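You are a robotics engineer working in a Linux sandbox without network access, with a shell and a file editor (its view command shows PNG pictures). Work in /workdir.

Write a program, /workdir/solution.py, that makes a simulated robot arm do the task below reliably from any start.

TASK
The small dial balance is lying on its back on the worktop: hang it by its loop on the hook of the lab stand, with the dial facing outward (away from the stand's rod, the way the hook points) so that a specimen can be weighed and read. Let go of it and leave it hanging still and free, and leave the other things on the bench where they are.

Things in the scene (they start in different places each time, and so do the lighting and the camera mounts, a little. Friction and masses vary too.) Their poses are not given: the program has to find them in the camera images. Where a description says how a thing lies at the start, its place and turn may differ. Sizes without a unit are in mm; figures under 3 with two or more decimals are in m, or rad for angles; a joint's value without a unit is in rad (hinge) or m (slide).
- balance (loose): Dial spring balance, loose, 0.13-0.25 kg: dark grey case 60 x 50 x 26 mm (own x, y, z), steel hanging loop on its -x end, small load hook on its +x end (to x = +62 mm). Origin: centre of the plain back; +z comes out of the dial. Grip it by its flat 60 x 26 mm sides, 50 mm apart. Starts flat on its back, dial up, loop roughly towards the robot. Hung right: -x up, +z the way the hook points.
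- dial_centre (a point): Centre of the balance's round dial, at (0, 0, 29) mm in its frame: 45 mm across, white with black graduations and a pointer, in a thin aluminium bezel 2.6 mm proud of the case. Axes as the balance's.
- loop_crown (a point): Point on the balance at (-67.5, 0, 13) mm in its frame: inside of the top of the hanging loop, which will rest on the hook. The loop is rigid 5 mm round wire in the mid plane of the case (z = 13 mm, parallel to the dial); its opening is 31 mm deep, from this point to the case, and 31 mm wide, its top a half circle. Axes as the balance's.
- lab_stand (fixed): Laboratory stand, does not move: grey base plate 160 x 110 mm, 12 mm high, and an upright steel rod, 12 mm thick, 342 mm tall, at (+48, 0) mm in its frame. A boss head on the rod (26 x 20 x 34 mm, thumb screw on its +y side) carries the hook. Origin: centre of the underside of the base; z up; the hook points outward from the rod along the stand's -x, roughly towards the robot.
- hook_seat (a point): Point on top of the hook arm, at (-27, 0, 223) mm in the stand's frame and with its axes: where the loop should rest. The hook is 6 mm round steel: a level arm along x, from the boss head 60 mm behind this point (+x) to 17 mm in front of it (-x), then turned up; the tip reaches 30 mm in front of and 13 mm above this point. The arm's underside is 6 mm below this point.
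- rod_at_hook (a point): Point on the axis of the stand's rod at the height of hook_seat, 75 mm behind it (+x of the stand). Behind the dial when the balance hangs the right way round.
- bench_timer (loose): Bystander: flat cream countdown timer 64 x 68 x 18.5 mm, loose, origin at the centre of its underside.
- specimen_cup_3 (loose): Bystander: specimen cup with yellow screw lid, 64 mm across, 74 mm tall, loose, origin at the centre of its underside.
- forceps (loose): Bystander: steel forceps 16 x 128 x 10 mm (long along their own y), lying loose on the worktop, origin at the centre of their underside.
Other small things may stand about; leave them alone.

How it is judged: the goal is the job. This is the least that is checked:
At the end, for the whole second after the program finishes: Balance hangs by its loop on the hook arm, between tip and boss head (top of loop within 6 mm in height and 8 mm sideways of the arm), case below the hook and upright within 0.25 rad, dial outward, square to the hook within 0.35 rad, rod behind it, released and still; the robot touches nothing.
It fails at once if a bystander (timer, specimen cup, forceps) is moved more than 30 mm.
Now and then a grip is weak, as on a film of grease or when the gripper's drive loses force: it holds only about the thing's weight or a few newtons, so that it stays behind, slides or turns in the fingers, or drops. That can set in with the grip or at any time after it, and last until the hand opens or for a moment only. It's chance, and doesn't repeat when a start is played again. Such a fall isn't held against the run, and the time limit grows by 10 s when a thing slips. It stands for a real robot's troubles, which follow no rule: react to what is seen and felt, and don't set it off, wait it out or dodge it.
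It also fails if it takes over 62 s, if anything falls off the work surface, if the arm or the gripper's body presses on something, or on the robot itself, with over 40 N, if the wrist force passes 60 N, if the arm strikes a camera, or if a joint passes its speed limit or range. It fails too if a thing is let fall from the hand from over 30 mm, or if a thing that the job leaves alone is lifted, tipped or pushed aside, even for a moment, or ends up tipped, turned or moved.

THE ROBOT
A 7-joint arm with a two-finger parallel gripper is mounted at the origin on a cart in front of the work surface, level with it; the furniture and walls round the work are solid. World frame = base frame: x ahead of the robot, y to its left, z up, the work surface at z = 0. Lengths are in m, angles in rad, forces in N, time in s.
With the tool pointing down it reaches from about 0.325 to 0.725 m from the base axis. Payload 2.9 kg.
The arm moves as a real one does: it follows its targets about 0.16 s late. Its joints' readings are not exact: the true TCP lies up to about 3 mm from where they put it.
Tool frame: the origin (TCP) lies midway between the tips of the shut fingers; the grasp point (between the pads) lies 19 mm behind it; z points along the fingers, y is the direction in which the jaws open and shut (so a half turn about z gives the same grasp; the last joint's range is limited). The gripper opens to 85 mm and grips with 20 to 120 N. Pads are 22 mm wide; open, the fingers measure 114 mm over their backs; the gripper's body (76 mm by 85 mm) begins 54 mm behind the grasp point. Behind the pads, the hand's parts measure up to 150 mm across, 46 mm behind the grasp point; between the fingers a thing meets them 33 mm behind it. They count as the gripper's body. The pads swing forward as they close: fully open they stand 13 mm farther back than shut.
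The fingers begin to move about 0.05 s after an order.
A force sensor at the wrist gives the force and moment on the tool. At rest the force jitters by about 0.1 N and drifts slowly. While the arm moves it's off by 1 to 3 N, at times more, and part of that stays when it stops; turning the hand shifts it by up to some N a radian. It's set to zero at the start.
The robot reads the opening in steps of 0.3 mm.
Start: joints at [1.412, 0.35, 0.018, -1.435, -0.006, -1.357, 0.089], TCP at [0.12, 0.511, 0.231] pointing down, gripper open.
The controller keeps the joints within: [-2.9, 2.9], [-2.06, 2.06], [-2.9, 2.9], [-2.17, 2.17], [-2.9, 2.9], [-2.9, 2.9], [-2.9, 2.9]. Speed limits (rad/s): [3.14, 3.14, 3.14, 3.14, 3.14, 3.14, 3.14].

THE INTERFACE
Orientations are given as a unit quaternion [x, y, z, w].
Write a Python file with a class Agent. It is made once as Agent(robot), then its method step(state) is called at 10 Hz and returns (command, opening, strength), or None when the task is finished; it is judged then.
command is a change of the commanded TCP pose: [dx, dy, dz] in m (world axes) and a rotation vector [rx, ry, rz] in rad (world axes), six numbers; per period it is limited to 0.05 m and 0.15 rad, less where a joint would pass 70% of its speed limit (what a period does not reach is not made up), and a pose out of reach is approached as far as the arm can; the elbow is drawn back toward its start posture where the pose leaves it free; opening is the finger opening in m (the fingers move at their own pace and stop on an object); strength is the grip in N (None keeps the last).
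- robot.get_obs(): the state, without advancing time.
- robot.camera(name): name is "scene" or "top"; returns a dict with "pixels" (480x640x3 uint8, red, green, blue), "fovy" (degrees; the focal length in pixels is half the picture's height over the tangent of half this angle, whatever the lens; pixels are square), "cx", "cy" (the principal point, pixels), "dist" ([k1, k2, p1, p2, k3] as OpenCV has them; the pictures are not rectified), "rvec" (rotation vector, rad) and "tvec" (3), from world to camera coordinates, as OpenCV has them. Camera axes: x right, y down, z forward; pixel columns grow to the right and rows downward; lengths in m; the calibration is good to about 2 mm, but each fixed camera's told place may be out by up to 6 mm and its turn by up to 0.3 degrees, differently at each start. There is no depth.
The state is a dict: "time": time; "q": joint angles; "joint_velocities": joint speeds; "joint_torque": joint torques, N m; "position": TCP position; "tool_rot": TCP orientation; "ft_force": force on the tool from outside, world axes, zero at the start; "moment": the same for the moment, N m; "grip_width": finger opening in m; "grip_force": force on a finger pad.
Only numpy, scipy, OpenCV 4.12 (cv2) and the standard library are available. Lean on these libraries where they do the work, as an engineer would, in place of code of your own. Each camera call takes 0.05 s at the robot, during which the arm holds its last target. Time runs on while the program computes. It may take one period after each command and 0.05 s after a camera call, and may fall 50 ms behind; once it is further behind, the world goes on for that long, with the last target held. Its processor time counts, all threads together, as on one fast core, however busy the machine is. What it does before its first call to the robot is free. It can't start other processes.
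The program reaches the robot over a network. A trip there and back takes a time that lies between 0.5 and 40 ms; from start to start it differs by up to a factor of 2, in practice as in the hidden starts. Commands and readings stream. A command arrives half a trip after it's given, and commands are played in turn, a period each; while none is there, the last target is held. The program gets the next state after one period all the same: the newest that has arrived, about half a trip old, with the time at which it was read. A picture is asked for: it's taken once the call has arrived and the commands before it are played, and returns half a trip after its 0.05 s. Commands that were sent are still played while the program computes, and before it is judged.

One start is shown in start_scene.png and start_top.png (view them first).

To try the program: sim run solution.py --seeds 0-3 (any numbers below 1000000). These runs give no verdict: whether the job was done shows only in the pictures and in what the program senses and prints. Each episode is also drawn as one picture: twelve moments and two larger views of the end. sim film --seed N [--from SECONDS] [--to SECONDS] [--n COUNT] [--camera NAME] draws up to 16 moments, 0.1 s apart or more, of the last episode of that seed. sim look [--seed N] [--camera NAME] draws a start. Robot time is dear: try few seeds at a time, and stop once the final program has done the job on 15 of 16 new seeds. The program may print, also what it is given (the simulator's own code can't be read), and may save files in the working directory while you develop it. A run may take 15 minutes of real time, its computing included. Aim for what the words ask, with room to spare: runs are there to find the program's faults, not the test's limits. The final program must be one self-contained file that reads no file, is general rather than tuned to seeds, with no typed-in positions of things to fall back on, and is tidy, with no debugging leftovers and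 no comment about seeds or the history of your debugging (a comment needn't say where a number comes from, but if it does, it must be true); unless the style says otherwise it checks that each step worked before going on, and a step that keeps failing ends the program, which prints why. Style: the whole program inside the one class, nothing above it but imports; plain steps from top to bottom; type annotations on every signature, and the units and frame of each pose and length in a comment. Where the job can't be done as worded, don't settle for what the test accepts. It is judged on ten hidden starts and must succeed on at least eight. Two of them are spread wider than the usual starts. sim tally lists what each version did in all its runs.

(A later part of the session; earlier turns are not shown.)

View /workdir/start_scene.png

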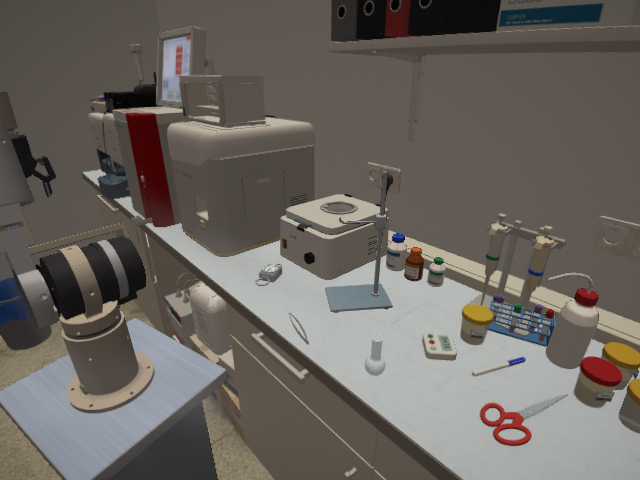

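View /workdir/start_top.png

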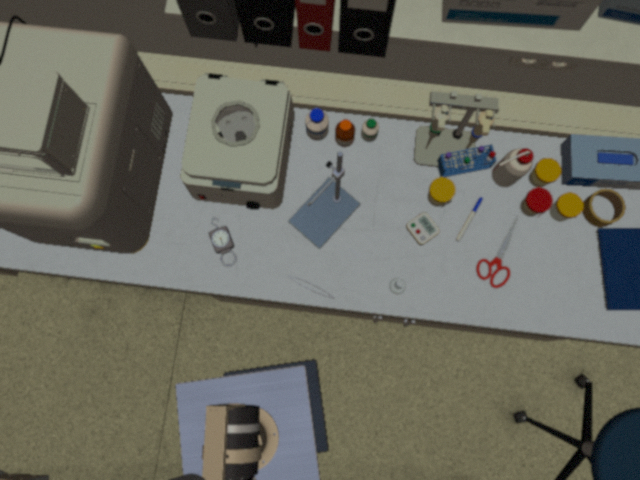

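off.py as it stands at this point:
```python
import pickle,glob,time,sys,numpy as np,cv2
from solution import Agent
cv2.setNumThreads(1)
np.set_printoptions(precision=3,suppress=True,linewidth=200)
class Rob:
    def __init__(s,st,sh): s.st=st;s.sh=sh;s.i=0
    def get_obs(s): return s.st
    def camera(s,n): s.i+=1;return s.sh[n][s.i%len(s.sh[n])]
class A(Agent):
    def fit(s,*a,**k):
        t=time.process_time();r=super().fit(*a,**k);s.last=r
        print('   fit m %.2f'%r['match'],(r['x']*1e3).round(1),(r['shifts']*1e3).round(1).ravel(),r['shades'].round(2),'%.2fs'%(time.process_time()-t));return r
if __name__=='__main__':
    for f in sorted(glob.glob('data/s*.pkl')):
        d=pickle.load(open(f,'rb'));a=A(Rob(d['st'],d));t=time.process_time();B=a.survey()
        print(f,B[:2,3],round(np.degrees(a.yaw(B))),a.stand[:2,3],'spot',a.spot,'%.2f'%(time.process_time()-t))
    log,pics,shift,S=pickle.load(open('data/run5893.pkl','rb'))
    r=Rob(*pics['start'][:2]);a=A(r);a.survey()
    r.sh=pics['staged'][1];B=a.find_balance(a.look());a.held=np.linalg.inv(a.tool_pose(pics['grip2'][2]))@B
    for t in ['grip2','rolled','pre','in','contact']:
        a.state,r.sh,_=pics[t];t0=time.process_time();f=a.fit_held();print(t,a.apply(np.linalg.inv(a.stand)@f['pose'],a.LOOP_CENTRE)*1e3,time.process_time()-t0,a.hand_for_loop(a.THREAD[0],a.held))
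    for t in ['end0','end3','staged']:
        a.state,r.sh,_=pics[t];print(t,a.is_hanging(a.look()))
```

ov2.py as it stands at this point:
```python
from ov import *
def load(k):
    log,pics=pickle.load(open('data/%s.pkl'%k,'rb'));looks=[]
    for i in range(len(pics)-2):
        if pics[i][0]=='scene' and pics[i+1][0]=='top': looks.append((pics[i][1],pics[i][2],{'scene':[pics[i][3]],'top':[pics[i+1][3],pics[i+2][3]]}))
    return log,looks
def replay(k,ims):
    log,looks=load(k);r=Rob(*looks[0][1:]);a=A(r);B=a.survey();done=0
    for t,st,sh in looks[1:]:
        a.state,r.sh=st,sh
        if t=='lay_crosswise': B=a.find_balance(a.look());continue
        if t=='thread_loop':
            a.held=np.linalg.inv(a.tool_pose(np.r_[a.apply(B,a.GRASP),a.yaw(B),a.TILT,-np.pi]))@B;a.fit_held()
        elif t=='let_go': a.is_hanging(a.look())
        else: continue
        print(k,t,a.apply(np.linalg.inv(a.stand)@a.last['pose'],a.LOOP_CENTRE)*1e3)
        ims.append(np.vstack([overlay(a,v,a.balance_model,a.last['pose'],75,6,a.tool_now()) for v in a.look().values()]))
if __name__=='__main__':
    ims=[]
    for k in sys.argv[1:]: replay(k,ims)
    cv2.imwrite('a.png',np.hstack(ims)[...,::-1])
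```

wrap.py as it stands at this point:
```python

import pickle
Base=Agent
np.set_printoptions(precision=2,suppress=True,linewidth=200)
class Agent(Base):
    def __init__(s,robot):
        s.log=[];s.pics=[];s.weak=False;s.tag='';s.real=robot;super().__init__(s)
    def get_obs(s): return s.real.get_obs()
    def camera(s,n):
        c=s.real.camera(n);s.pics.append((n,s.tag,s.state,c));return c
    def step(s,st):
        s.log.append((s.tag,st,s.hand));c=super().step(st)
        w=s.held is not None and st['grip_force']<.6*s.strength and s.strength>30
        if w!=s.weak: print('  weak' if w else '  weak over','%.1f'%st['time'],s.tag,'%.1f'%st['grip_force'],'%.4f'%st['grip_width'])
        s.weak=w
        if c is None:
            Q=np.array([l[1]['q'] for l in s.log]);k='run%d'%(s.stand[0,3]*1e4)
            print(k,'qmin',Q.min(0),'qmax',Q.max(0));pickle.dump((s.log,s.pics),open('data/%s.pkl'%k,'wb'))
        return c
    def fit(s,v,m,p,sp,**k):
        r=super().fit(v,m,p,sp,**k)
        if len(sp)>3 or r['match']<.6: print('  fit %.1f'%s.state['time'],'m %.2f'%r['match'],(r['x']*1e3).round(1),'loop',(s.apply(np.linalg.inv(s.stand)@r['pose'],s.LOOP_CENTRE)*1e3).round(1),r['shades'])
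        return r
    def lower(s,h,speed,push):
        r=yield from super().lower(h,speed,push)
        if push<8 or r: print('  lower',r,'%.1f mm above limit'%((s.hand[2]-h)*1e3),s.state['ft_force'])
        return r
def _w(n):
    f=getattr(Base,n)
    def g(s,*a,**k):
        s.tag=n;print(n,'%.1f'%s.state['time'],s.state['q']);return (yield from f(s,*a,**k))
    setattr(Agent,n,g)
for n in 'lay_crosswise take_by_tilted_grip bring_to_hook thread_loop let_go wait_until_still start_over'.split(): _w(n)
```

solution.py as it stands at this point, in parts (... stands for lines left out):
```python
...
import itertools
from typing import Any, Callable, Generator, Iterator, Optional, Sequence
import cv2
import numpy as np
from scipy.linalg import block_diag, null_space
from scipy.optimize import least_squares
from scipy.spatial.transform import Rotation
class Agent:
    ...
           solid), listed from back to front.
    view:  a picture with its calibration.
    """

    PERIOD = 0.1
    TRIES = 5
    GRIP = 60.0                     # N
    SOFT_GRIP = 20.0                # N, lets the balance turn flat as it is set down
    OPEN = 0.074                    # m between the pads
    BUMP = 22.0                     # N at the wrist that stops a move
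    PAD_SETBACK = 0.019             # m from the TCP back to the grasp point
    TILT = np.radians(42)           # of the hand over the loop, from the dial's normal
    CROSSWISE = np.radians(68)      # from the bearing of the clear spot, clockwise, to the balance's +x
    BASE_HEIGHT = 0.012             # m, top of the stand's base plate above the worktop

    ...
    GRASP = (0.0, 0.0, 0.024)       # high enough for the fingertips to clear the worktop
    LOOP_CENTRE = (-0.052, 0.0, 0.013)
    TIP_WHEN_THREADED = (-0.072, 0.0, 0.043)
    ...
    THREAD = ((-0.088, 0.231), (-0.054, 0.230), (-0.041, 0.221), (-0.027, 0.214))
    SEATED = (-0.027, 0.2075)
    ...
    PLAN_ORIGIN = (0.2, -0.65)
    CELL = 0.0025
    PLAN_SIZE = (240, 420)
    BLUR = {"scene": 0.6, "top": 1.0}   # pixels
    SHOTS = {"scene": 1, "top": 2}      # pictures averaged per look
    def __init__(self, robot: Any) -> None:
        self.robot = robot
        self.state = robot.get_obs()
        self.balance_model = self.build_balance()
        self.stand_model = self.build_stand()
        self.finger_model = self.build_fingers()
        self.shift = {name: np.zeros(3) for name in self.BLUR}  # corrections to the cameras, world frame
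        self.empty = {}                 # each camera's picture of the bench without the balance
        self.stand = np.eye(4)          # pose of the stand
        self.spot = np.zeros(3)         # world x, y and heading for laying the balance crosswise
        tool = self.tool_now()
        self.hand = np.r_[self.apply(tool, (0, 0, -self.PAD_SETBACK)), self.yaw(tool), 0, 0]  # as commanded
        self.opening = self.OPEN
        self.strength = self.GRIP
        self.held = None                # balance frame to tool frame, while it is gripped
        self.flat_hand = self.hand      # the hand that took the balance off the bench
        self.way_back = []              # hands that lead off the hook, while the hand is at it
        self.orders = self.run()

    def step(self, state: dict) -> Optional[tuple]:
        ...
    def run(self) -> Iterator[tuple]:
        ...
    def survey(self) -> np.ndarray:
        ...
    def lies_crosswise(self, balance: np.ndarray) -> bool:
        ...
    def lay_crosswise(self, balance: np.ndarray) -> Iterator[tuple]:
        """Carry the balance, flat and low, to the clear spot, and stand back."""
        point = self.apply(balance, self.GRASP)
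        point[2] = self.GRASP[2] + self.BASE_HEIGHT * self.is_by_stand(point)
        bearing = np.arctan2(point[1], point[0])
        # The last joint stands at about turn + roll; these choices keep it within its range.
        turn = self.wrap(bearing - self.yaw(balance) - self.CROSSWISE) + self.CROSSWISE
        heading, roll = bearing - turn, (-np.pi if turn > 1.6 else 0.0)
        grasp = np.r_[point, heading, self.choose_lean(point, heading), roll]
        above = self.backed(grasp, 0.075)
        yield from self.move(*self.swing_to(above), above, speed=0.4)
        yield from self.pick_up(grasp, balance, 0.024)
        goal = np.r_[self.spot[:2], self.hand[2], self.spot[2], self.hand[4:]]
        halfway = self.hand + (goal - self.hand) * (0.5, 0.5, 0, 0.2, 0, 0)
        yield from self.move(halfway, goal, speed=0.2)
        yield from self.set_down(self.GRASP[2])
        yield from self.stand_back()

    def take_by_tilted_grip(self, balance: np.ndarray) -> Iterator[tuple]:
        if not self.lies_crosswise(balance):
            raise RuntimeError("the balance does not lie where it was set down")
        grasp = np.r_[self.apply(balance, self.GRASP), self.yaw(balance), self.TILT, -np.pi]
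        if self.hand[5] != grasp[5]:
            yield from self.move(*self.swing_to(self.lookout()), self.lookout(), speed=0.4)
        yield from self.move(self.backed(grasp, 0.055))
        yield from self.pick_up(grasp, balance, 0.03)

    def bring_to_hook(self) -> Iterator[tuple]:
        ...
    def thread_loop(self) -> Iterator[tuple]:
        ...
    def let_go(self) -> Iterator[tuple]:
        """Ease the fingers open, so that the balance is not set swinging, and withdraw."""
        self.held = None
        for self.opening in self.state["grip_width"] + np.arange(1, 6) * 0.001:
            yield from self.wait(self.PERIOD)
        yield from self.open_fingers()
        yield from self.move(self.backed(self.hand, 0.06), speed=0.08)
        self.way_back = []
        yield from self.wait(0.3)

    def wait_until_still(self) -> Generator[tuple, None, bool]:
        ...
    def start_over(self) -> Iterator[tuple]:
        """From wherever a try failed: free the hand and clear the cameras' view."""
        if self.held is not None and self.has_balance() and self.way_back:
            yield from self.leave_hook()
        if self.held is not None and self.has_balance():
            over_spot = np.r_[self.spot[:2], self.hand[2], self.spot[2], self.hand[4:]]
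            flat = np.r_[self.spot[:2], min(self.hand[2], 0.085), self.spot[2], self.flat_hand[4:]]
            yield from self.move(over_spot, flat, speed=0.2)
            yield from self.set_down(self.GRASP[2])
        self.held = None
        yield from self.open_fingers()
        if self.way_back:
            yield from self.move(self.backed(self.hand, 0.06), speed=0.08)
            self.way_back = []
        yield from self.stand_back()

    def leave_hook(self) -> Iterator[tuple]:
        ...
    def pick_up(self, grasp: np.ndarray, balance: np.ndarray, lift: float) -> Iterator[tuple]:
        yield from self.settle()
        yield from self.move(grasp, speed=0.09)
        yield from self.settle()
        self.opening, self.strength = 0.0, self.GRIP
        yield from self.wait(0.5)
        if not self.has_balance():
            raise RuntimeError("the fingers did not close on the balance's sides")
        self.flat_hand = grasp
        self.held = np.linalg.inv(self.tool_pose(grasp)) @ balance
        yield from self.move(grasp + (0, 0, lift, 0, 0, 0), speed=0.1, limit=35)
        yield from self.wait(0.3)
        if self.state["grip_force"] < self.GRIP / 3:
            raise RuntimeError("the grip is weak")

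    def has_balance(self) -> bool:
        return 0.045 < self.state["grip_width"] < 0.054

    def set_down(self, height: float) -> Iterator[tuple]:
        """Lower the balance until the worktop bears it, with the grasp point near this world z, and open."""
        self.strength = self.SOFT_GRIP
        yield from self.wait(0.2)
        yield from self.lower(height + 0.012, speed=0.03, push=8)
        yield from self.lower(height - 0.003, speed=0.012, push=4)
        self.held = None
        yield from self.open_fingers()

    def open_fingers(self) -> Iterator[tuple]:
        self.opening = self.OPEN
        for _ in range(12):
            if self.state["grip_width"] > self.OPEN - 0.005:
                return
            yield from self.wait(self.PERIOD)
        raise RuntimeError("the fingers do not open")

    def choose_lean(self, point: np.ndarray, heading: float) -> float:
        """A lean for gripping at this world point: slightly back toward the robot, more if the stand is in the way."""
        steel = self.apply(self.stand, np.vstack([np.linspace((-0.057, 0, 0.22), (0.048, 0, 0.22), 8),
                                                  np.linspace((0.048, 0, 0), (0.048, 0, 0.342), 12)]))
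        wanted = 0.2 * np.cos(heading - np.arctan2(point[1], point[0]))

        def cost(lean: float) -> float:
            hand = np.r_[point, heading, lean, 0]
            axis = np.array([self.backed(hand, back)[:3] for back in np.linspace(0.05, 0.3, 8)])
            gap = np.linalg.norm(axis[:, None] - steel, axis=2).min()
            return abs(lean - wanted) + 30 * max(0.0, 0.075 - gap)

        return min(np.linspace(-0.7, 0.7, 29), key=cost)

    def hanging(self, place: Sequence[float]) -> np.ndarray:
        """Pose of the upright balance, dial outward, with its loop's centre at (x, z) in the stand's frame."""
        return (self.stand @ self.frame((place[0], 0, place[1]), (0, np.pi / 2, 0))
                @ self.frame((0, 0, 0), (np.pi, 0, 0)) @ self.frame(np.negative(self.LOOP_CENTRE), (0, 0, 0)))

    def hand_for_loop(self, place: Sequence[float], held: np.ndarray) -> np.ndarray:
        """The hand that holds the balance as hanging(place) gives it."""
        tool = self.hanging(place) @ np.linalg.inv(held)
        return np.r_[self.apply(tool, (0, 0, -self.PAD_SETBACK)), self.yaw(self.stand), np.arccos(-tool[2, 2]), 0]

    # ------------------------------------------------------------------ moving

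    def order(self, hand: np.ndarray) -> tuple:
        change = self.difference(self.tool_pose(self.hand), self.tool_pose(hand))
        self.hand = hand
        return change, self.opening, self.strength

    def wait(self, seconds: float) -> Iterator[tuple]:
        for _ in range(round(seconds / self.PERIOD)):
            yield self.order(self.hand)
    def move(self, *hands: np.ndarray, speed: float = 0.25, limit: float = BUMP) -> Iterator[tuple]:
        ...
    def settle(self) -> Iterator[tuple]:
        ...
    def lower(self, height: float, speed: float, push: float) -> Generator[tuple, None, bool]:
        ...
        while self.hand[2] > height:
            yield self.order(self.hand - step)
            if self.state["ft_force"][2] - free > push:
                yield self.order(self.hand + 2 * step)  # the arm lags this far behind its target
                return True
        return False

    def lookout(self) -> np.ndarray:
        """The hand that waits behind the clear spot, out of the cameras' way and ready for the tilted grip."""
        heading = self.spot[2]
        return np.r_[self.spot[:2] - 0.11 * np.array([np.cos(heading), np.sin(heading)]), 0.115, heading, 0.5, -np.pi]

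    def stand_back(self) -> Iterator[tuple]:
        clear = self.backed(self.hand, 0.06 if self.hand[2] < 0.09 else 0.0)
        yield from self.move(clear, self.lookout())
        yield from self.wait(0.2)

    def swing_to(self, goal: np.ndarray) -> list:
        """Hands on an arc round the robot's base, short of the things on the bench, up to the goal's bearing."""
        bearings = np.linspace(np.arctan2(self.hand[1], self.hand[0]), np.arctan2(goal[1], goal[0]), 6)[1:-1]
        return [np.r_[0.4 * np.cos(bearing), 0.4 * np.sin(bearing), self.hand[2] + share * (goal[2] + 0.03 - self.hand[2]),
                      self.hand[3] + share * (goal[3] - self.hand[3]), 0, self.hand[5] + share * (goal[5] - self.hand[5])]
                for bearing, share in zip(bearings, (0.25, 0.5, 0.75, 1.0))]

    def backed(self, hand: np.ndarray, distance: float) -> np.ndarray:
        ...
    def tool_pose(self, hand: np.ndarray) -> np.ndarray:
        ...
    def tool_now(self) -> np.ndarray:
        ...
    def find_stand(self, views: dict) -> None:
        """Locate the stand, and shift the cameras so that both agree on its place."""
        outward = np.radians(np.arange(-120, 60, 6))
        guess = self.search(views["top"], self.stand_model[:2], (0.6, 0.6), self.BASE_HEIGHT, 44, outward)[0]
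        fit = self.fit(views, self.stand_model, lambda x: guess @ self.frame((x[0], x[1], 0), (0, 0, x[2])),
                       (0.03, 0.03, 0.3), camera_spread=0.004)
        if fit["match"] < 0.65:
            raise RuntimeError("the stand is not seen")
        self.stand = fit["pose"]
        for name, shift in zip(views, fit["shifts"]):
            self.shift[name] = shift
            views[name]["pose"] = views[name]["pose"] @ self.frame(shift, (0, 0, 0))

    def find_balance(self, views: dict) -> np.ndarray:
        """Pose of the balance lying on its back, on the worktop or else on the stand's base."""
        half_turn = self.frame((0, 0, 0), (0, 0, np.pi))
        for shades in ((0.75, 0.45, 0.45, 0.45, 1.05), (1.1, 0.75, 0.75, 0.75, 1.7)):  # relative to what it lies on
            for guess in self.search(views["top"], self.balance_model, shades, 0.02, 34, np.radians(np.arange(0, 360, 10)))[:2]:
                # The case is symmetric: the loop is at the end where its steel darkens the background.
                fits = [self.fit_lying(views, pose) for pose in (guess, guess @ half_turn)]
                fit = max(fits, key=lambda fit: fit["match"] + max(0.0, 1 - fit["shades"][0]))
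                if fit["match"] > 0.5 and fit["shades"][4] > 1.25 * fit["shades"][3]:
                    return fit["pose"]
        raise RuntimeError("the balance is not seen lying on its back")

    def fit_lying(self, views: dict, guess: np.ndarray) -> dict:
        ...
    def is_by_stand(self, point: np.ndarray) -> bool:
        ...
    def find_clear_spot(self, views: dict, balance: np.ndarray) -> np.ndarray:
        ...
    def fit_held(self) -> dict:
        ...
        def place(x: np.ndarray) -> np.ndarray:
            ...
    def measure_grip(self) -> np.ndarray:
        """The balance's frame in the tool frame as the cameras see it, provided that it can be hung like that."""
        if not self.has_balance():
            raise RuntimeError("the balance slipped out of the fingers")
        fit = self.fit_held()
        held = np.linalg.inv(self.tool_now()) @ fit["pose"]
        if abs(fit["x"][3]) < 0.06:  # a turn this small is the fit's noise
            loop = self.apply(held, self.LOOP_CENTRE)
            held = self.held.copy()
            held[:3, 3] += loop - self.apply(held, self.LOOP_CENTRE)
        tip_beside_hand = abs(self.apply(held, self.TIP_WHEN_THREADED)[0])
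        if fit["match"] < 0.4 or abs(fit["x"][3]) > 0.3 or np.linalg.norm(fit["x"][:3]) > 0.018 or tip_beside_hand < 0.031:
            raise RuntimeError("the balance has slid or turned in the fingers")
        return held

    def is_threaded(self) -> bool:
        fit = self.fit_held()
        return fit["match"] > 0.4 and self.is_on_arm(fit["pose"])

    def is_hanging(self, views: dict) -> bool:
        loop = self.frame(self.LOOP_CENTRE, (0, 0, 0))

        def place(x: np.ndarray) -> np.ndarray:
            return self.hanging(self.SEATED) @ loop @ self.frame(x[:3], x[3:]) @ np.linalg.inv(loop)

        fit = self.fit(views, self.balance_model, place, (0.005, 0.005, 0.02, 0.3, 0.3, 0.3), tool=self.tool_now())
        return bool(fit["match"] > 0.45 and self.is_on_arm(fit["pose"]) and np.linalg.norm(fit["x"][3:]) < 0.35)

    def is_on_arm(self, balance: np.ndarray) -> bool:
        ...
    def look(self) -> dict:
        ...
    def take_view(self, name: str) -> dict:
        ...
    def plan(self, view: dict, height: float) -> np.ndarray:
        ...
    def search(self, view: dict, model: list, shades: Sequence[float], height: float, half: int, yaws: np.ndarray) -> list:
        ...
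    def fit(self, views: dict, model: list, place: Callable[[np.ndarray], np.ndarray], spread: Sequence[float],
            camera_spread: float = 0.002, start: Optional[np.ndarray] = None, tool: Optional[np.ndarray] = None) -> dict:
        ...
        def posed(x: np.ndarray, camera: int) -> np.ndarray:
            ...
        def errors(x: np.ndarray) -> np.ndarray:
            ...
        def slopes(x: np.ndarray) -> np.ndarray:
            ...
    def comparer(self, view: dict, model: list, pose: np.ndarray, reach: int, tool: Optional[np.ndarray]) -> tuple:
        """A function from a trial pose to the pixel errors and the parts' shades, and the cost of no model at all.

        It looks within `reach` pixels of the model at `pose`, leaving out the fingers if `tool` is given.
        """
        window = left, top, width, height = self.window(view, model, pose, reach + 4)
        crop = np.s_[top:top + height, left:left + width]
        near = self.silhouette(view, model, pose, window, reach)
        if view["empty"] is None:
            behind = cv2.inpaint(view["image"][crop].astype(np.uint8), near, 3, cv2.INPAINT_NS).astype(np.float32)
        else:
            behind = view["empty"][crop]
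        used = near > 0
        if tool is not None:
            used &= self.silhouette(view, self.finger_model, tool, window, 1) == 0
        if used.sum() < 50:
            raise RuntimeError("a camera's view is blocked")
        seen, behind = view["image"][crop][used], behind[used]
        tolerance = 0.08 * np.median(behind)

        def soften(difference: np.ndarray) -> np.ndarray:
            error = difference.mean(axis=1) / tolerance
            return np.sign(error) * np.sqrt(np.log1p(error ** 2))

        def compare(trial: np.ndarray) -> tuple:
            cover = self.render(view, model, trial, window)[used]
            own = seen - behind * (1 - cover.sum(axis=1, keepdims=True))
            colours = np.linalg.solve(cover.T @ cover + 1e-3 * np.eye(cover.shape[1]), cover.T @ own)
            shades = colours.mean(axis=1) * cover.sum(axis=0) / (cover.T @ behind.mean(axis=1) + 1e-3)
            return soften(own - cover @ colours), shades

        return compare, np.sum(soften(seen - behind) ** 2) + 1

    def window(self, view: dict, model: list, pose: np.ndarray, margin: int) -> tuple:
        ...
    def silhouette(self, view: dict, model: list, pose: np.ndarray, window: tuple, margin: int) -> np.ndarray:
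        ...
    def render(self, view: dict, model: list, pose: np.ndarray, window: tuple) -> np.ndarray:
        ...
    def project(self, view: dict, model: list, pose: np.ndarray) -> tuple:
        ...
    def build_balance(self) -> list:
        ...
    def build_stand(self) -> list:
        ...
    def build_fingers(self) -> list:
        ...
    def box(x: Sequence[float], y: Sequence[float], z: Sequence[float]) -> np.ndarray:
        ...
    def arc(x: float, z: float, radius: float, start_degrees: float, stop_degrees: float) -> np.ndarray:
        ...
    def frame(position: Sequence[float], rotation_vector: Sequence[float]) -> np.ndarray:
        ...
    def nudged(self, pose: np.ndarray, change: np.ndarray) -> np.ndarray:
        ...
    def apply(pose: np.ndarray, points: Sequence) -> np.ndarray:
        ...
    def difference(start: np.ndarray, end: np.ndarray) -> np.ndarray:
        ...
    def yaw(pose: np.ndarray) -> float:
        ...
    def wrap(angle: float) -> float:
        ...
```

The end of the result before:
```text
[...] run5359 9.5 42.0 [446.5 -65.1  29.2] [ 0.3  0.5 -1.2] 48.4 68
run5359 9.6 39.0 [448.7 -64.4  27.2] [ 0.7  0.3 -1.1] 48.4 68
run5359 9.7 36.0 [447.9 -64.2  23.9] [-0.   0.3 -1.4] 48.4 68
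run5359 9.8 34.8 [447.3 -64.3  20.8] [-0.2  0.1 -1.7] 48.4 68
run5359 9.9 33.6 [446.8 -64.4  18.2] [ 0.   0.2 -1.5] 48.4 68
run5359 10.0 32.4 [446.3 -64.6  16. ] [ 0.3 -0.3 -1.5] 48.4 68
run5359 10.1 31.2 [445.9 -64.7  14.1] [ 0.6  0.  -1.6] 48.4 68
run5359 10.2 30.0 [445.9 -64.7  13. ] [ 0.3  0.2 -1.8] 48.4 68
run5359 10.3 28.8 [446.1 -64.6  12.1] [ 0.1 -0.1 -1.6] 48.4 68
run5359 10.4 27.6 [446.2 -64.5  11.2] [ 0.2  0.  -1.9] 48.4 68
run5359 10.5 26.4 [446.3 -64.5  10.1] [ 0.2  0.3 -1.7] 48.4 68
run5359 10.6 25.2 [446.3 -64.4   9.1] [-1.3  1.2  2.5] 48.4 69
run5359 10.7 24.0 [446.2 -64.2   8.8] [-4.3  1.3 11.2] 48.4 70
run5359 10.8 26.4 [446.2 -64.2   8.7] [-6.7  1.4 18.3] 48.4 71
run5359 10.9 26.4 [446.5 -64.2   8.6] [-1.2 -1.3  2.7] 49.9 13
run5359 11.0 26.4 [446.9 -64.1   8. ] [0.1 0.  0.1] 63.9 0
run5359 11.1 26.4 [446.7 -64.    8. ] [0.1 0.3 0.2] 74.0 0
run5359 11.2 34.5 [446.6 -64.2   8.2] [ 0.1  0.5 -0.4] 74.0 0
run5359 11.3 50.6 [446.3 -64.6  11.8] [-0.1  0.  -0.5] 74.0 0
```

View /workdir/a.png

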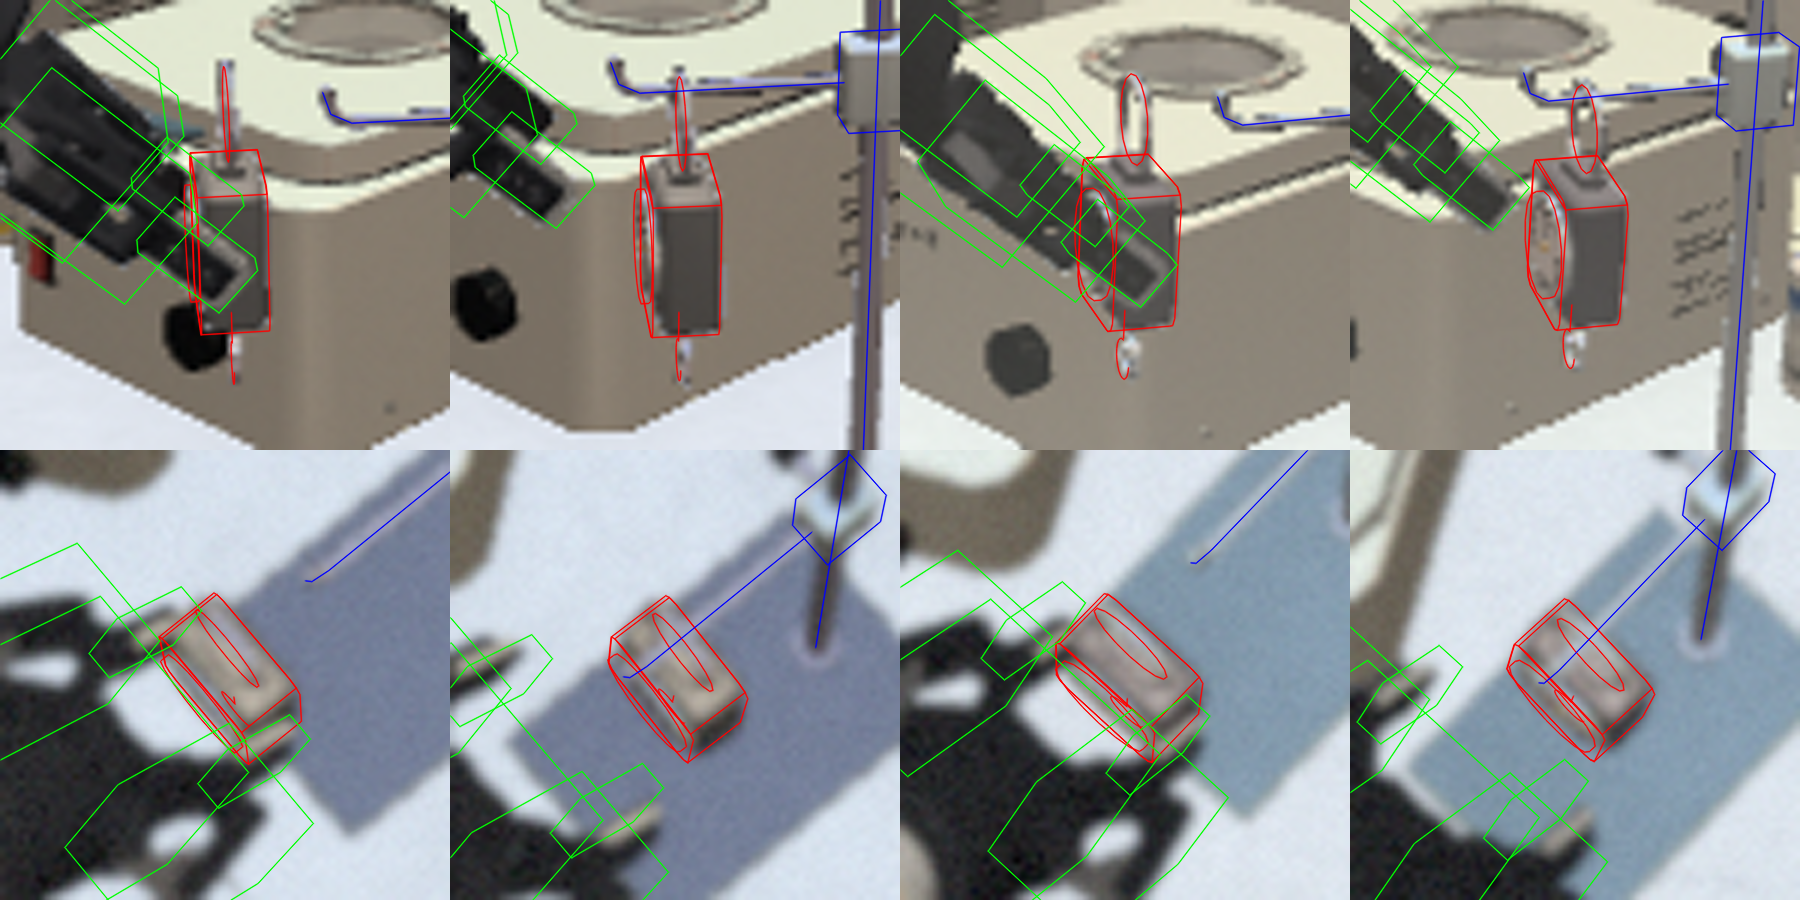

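```bash
cd /workdir; python3 - <<'E'
s=open('solution.py').read()
def rep(a,b):
    global s
    assert s.count(a)==1,a
    s=s.replace(a,b)
def between(a,b,new):
    global s
    i=s.index(a);j=s.index(b,i);s=s[:i]+new+s[j:]
rep("error = difference.mean(axis=1) / tolerance\n            return np.sign(error) * np.sqrt(np.log1p(error ** 2))",
    "error = difference @ weights / tolerance\n            return (np.sign(error) * np.sqrt(np.log1p(error ** 2))).ravel()")
rep("        tolerance = 0.08 * np.median(behind)\n","        tolerance = 0.08 * np.median(behind)\n        weights = np.array([(1 / 3, 1 / 3, 1 / 3), (1, 0, -1)]).T  # brightness, and red against blue\n")
rep("    SOFT_GRIP = 20.0                # N, lets the balance turn flat as it is set down\n","")
rep("    TILT = np","    WRIST_SETBACK = 0.294           # m from the grasp point back to the wrist joint\n    TILT = np")
rep("        self.strength = self.GRIP\n","")
rep("self.opening, self.strength = 0.0, self.GRIP","self.opening = 0.0")
s=s.replace("self.opening, self.strength","self.opening, self.GRIP")
between("    def set_down","    def open_fingers",'''    def set_down(self) -> Iterator[tuple]:
        """Lower the balance until the worktop bears it, and open."""
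        flat = self.GRASP[2]
        yield from self.wait(0.2)
        touched = yield from self.lower(flat + 0.018, speed=0.02, push=4)
        if not touched:
            yield from self.lower(flat - 0.003, speed=0.01, push=2.5)
        self.held = None
        if self.hand[2] > flat + 0.016:  # it has turned in the fingers: loosen them and let it sink flat
            self.opening = self.state["grip_width"] + 0.0012
            yield from self.wait(0.2)
            yield from self.lower(flat + 0.008, speed=0.025, push=6)
        yield from self.open_fingers()

''')
s=s.replace("self.set_down(self.GRASP[2])","self.set_down()")
between("    def choose_lean","    def hanging",'''    def choose_lean(self, point: np.ndarray, heading: float) -> float:
        """A lean for gripping at this world point and for setting down at the clear spot.

        It draws the bulky wrist back from the tall instruments on the bench, and keeps the hand off the stand.
        """
        steel = self.apply(self.stand, np.vstack([np.linspace((-0.057, 0, 0.22), (0.048, 0, 0.22), 8),
                                                  np.linspace((0.048, 0, 0), (0.048, 0, 0.342), 12)]))

        def cost(lean: float) -> float:
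            hands = np.r_[point, heading, lean, 0], np.r_[self.spot[:2], point[2], self.spot[2], lean, 0]
            axes = np.vstack([np.linspace(hand[:3], self.backed(hand, self.WRIST_SETBACK)[:3], 10)[2:] for hand in hands])
            gap = np.linalg.norm(axes[:, None] - steel, axis=2).min()
            return abs(self.wrist_radius(hands[0]) - 0.385) + 0.04 * abs(lean) + 10 * max(0.0, 0.08 - gap)

        return min(np.linspace(-0.6, 0.6, 25), key=cost)

    def wrist_radius(self, hand: np.ndarray) -> float:
        """Distance of the wrist from the robot's base axis."""
        return float(np.linalg.norm(self.backed(hand, self.WRIST_SETBACK)[:2]))

    def within_reach(self, hand: np.ndarray) -> np.ndarray:
        """The hand, straightened where the elbow would not fold far enough, and raised for the balance's dipping end."""
        for lean in np.linspace(hand[4], 0, 13):
            eased = np.r_[hand[:2], hand[2] + 0.07 * abs(lean - hand[4]), hand[3], lean, hand[5]]
            if self.wrist_radius(eased) > 0.355:
                break
        return eased

''')
between("        halfway = self.hand + (goal","        yield from self.set_down",'''        # It turns mostly in the second half of the way, where there is room.
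        path = [self.hand + (goal - self.hand) * (share, share, 0, share ** 2, 0, 0) for share in np.linspace(0, 1, 9)[1:-1]]
        yield from self.move(*map(self.within_reach, path), goal, speed=0.2)
''')
rep('''        yield from self.set_down()
        yield from self.stand_back()

    def take''','''        yield from self.set_down()
        yield from self.stand_back(-np.pi)

    def take''')
rep('''            self.way_back = []
        yield from self.stand_back()
''','''            self.way_back = []
        yield from self.stand_back(self.hand[5])
''')
rep('''            yield from self.move(*self.swing_to(self.lookout()), self.lookout(), speed=0.4)
''','''            lookout = self.lookout(-np.pi)
            yield from self.move(*self.swing_to(lookout), lookout, speed=0.4)
''')
between("    def lookout","    def swing_to",'''    def lookout(self, roll: float) -> np.ndarray:
        """The hand that waits behind the clear spot, out of the cameras' way."""
        heading = self.spot[2]
        return np.r_[self.spot[:2] - 0.11 * np.array([np.cos(heading), np.sin(heading)]), 0.115, heading, 0.5, roll]

    def stand_back(self, roll: float) -> Iterator[tuple]:
        clear = self.backed(self.hand, 0.06 if self.hand[2] < 0.09 else 0.0)
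        path = np.linspace(clear, self.lookout(roll), 6)
        yield from self.move(clear, *map(self.within_reach, path[1:-1]), path[-1])
        yield from self.wait(0.2)

''')
rep('fit["match"] < 0.4 or','fit["match"] < 0.3 or');rep('fit["match"] > 0.4 and','fit["match"] > 0.3 and');rep('fit["match"] > 0.45 and','fit["match"] > 0.3 and');rep('fit["match"] > 0.5 and','fit["match"] > 0.4 and')
rep('fit["match"] < 0.65','fit["match"] < 0.55')
open('solution.py','w').write(s)
E
sed -i 's/.6\*s.strength and s.strength>30/36/' wrap.py
export OMP_NUM_THREADS=1 OPENBLAS_NUM_THREADS=1;  python3 off.py > o.txt; head -96 o.txt | sed 's/\[[^]]*\] \[[^]]*\] \[/[/'| sed 's/ [01].[0-9]*s$//' | awk '{if($1=="fit")printf "%s %s | ",$3,$4; else print}'; tail -n 14 o.txt; python3 ov2.py run4878 run5359 | grep -B1 run
```

```text
0.87 [0.65 | 0.71 [0.76 | 0.70 [1.33 | data/s000.pkl [0.544 0.1  ] 30 [ 0.588 -0.337] spot [ 0.448 -0.14  -1.49 ] 1.55
0.88 [0.83 | 0.76 [0.68 | 0.68 [1.05 | data/s001.pkl [0.495 0.03 ] 13 [ 0.547 -0.345] spot [ 0.44  -0.175 -1.565] 1.92
0.89 [0.64 | 0.74 [0.67 | 0.67 [ | data/s002.pkl [0.491 0.053] -2 [ 0.575 -0.342] spot [ 0.455 -0.047 -1.291] 1.74
0.87 [0.59 | 0.71 [0.69 | 0.63 [0.97 | data/s003.pkl [0.446 0.024] -28 [ 0.516 -0.291] spot [ 0.44 -0.1  -1.41] 1.85
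0.86 [0.77 | 0.70 [0.7 | 0.62 [1.09 | data/s004.pkl [0.496 0.033] -12 [ 0.56  -0.343] spot [ 0.443 -0.088 -1.382] 1.68
0.84 [0.8 | 0.70 [0.7 | 0.62 [1. | data/s005.pkl [ 0.453 -0.065] -38 [ 0.488 -0.257] spot [ 0.445 -0.052 -1.304] 1.65
0.87 [0.69 | 0.72 [0.75 | 0.65 [1.11 | data/s006.pkl [0.532 0.079] 8 [ 0.565 -0.302] spot [ 0.445 -0.115 -1.44 ] 2.03
0.85 [0.78 | 0.71 [0.67 | 0.65 [ | data/s007.pkl [0.469 0.051] 13 [ 0.529 -0.275] spot [ 0.453 -0.03  -1.253] 1.65
0.87 [0.72 | 0.67 [0.83 | 0.62 [ | data/s008.pkl [ 0.49  -0.141] -24 [ 0.546 -0.363] spot [ 0.455 -0.027 -1.247] 1.73
0.86 [0.65 | 0.65 [0.69 | 0.63 [1.05 | data/s009.pkl [0.518 0.062] 42 [ 0.552 -0.315] spot [ 0.46  -0.03  -1.252] 1.67
0.89 [0.82 | 0.76 [0.73 | 0.68 [ | data/s010.pkl [ 0.47  -0.197] 35 [ 0.565 -0.365] spot [ 0.468 -0.008 -1.203] 1.87
0.89 [0.76 | 0.72 [0.75 | 0.64 [ | data/s011.pkl [0.473 0.001] -10 [ 0.511 -0.415] spot [ 0.445 -0.037 -1.271] 1.57
0.85 [0.65 | 0.68 [0.76 | 0.63 [1. | data/s012.pkl [0.484 0.018] -17 [ 0.542 -0.305] spot [ 0.448 -0.065 -1.331] 1.78
0.87 [0.61 | 0.71 [0.74 | 0.64 [0.95 | data/s013.pkl [0.473 0.084] -44 [ 0.566 -0.323] spot [ 0.453 -0.113 -1.431] 1.91
0.88 [0.73 | 0.70 [0.75 | 0.67 [ | data/s014.pkl [0.543 0.109] 42 [ 0.575 -0.335] spot [ 0.45  -0.042 -1.281] 1.91
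0.85 [0.74 | 0.67 [0.78 | 0.63 [1.02 | data/s015.pkl [ 0.445 -0.212] -6 [ 0.495 -0.362] spot [ 0.45  -0.057 -1.314] 2.05
0.83 [0.62 | 0.66 [0.7 | 0.62 [ | data/s016.pkl [ 0.458 -0.086] 34 [ 0.52  -0.302] spot [ 0.443 -0.085 -1.377] 1.68
0.84 [0.89 | 0.71 [0.71 | 0.66 [1.05 | data/s017.pkl [ 0.452 -0.077] 22 [ 0.539 -0.373] spot [ 0.44  -0.07  -1.345] 1.75
0.89 [0.77 | 0.75 [0.69 | 0.70 [1.05 | data/s018.pkl [0.513 0.052] 27 [ 0.493 -0.27 ] spot [ 0.445 -0.073 -1.348] 1.82
0.87 [0.81 | 0.68 [0.83 | 0.68 [1.19 | data/s019.pkl [0.456 0.141] 10 [ 0.521 -0.326] spot [ 0.458 -0.02  -1.231] 1.80
0.82 [0.78 | 0.70 [0.86 | 0.67 [ | data/s020.pkl [ 0.499 -0.072] 48 [ 0.577 -0.29 ] spot [ 0.443 -0.108 -1.425] 1.67
0.86 [0.64 | 0.69 [0.65 | 0.61 [1. | data/s021.pkl [0.483 0.036] -41 [ 0.546 -0.371] spot [ 0.453 -0.088 -1.378] 1.81
0.85 [0.72 | 0.70 [0.78 | 0.68 [ | data/s022.pkl [0.501 0.073] 12 [ 0.536 -0.257] spot [ 0.445 -0.057 -1.315] 1.86
0.90 [0.78 | 0.75 [0.68 | 0.64 [1. | data/s023.pkl [0.475 0.091] -23 [ 0.529 -0.384] spot [ 0.45  -0.062 -1.325] 1.93
   fit m 0.78 [ -1.6  -2.3  -1.  -25.1] [-0.8  0.9 -0.1  0.9 -0.9  0.1] [0.89 0.47 0.64 1.7  0.65] 0.16s
rolled [-299.994   37.141  215.433] 0.338098690999999 [ 0.539 -0.251  0.168 -1.051  0.838  0.   ]
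   fit m 0.75 [  1.   -3.1  -0.2 -27.4] [ 0.3 -0.5  0.1 -0.2  0.5 -0.1] [0.74 0.53 0.77 1.2  1.76] 0.14s
pre [-78.918   3.942 228.983] 0.3084688279999952 [ 0.539 -0.251  0.168 -1.051  0.838  0.   ]
   fit m 0.74 [ 2.4 -4.3 -0.6  0. ] [ 0.3 -0.6  0.1 -0.1  0.7 -0.1] [0.83 0.46 0.79 0.87 1.9 ] 0.12s
in [-25.616   3.946 212.536] 0.2894970330000035 [ 0.539 -0.251  0.168 -1.051  0.838  0.   ]
   fit m 0.74 [ 1.8 -3.  -0.7 -2.9] [ 0.2 -0.4  0.1 -0.1  0.5 -0.1] [0.83 0.45 0.76 1.06 1.25] 0.09s
contact [-26.211   5.199 207.397] 0.2635693730000028 [ 0.539 -0.251  0.168 -1.051  0.838  0.   ]
   fit m 0.72 [-1.  -2.9 -1.7 54.6 12.3 53.5] [ 0.4 -0.7  0.2  0.   0.9 -0.1] [0.89 0.48 0.75 1.07 1.05] 0.21s
end0 True
   fit m 0.72 [-1.1 -2.5 -1.6 50.9 13.5 44.9] [ 0.4 -0.7  0.3 -0.   0.9 -0.1] [0.89 0.48 0.75 1.08 1.05] 0.17s
end3 True
   fit m -8.51 [  -6.8   17.4   11.6  134.4   -8.2 -202.1] [ 0.8  0.1  2.  -3.3 -1.4 -0.9] [1.   1.   0.99 0.94 1.  ] 0.28s
staged False
   fit m 0.65 [ 4.2  1.   1.6 -3.4] [-0.2  0.2 -0.1  0.1 -0.2  0. ] [1.   0.64 0.84 0.19 0.89] 0.12s
run4878 thread_loop [-91.358   0.241 225.861]
   fit m 0.61 [  0.    1.7   1.3  39.7   6.4 -54. ] [ 0.3 -0.4  0.1 -0.5  0.2 -0.1] [1.   0.45 1.01 1.06 0.94] 0.15s
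run4878 let_go [-28.29   -1.733 207.452]
--
   fit m 0.63 [  1.9   5.7   4.7 -49.9] [-0.1  0.1 -0.  -0.1 -0.3 -0. ] [0.92 0.55 0.82 0.47 1.56] 0.13s
run5359 thread_loop [-91.029  -3.809 228.241]
   fit m 0.60 [  0.2   1.3   1.5  53.6   6.1 -68.3] [-0.   0.   0.  -0.1 -0.2 -0. ] [0.98 0.5  0.9  0.92 0.94] 0.14s
run5359 let_go [-28.45   -1.275 207.294]
```

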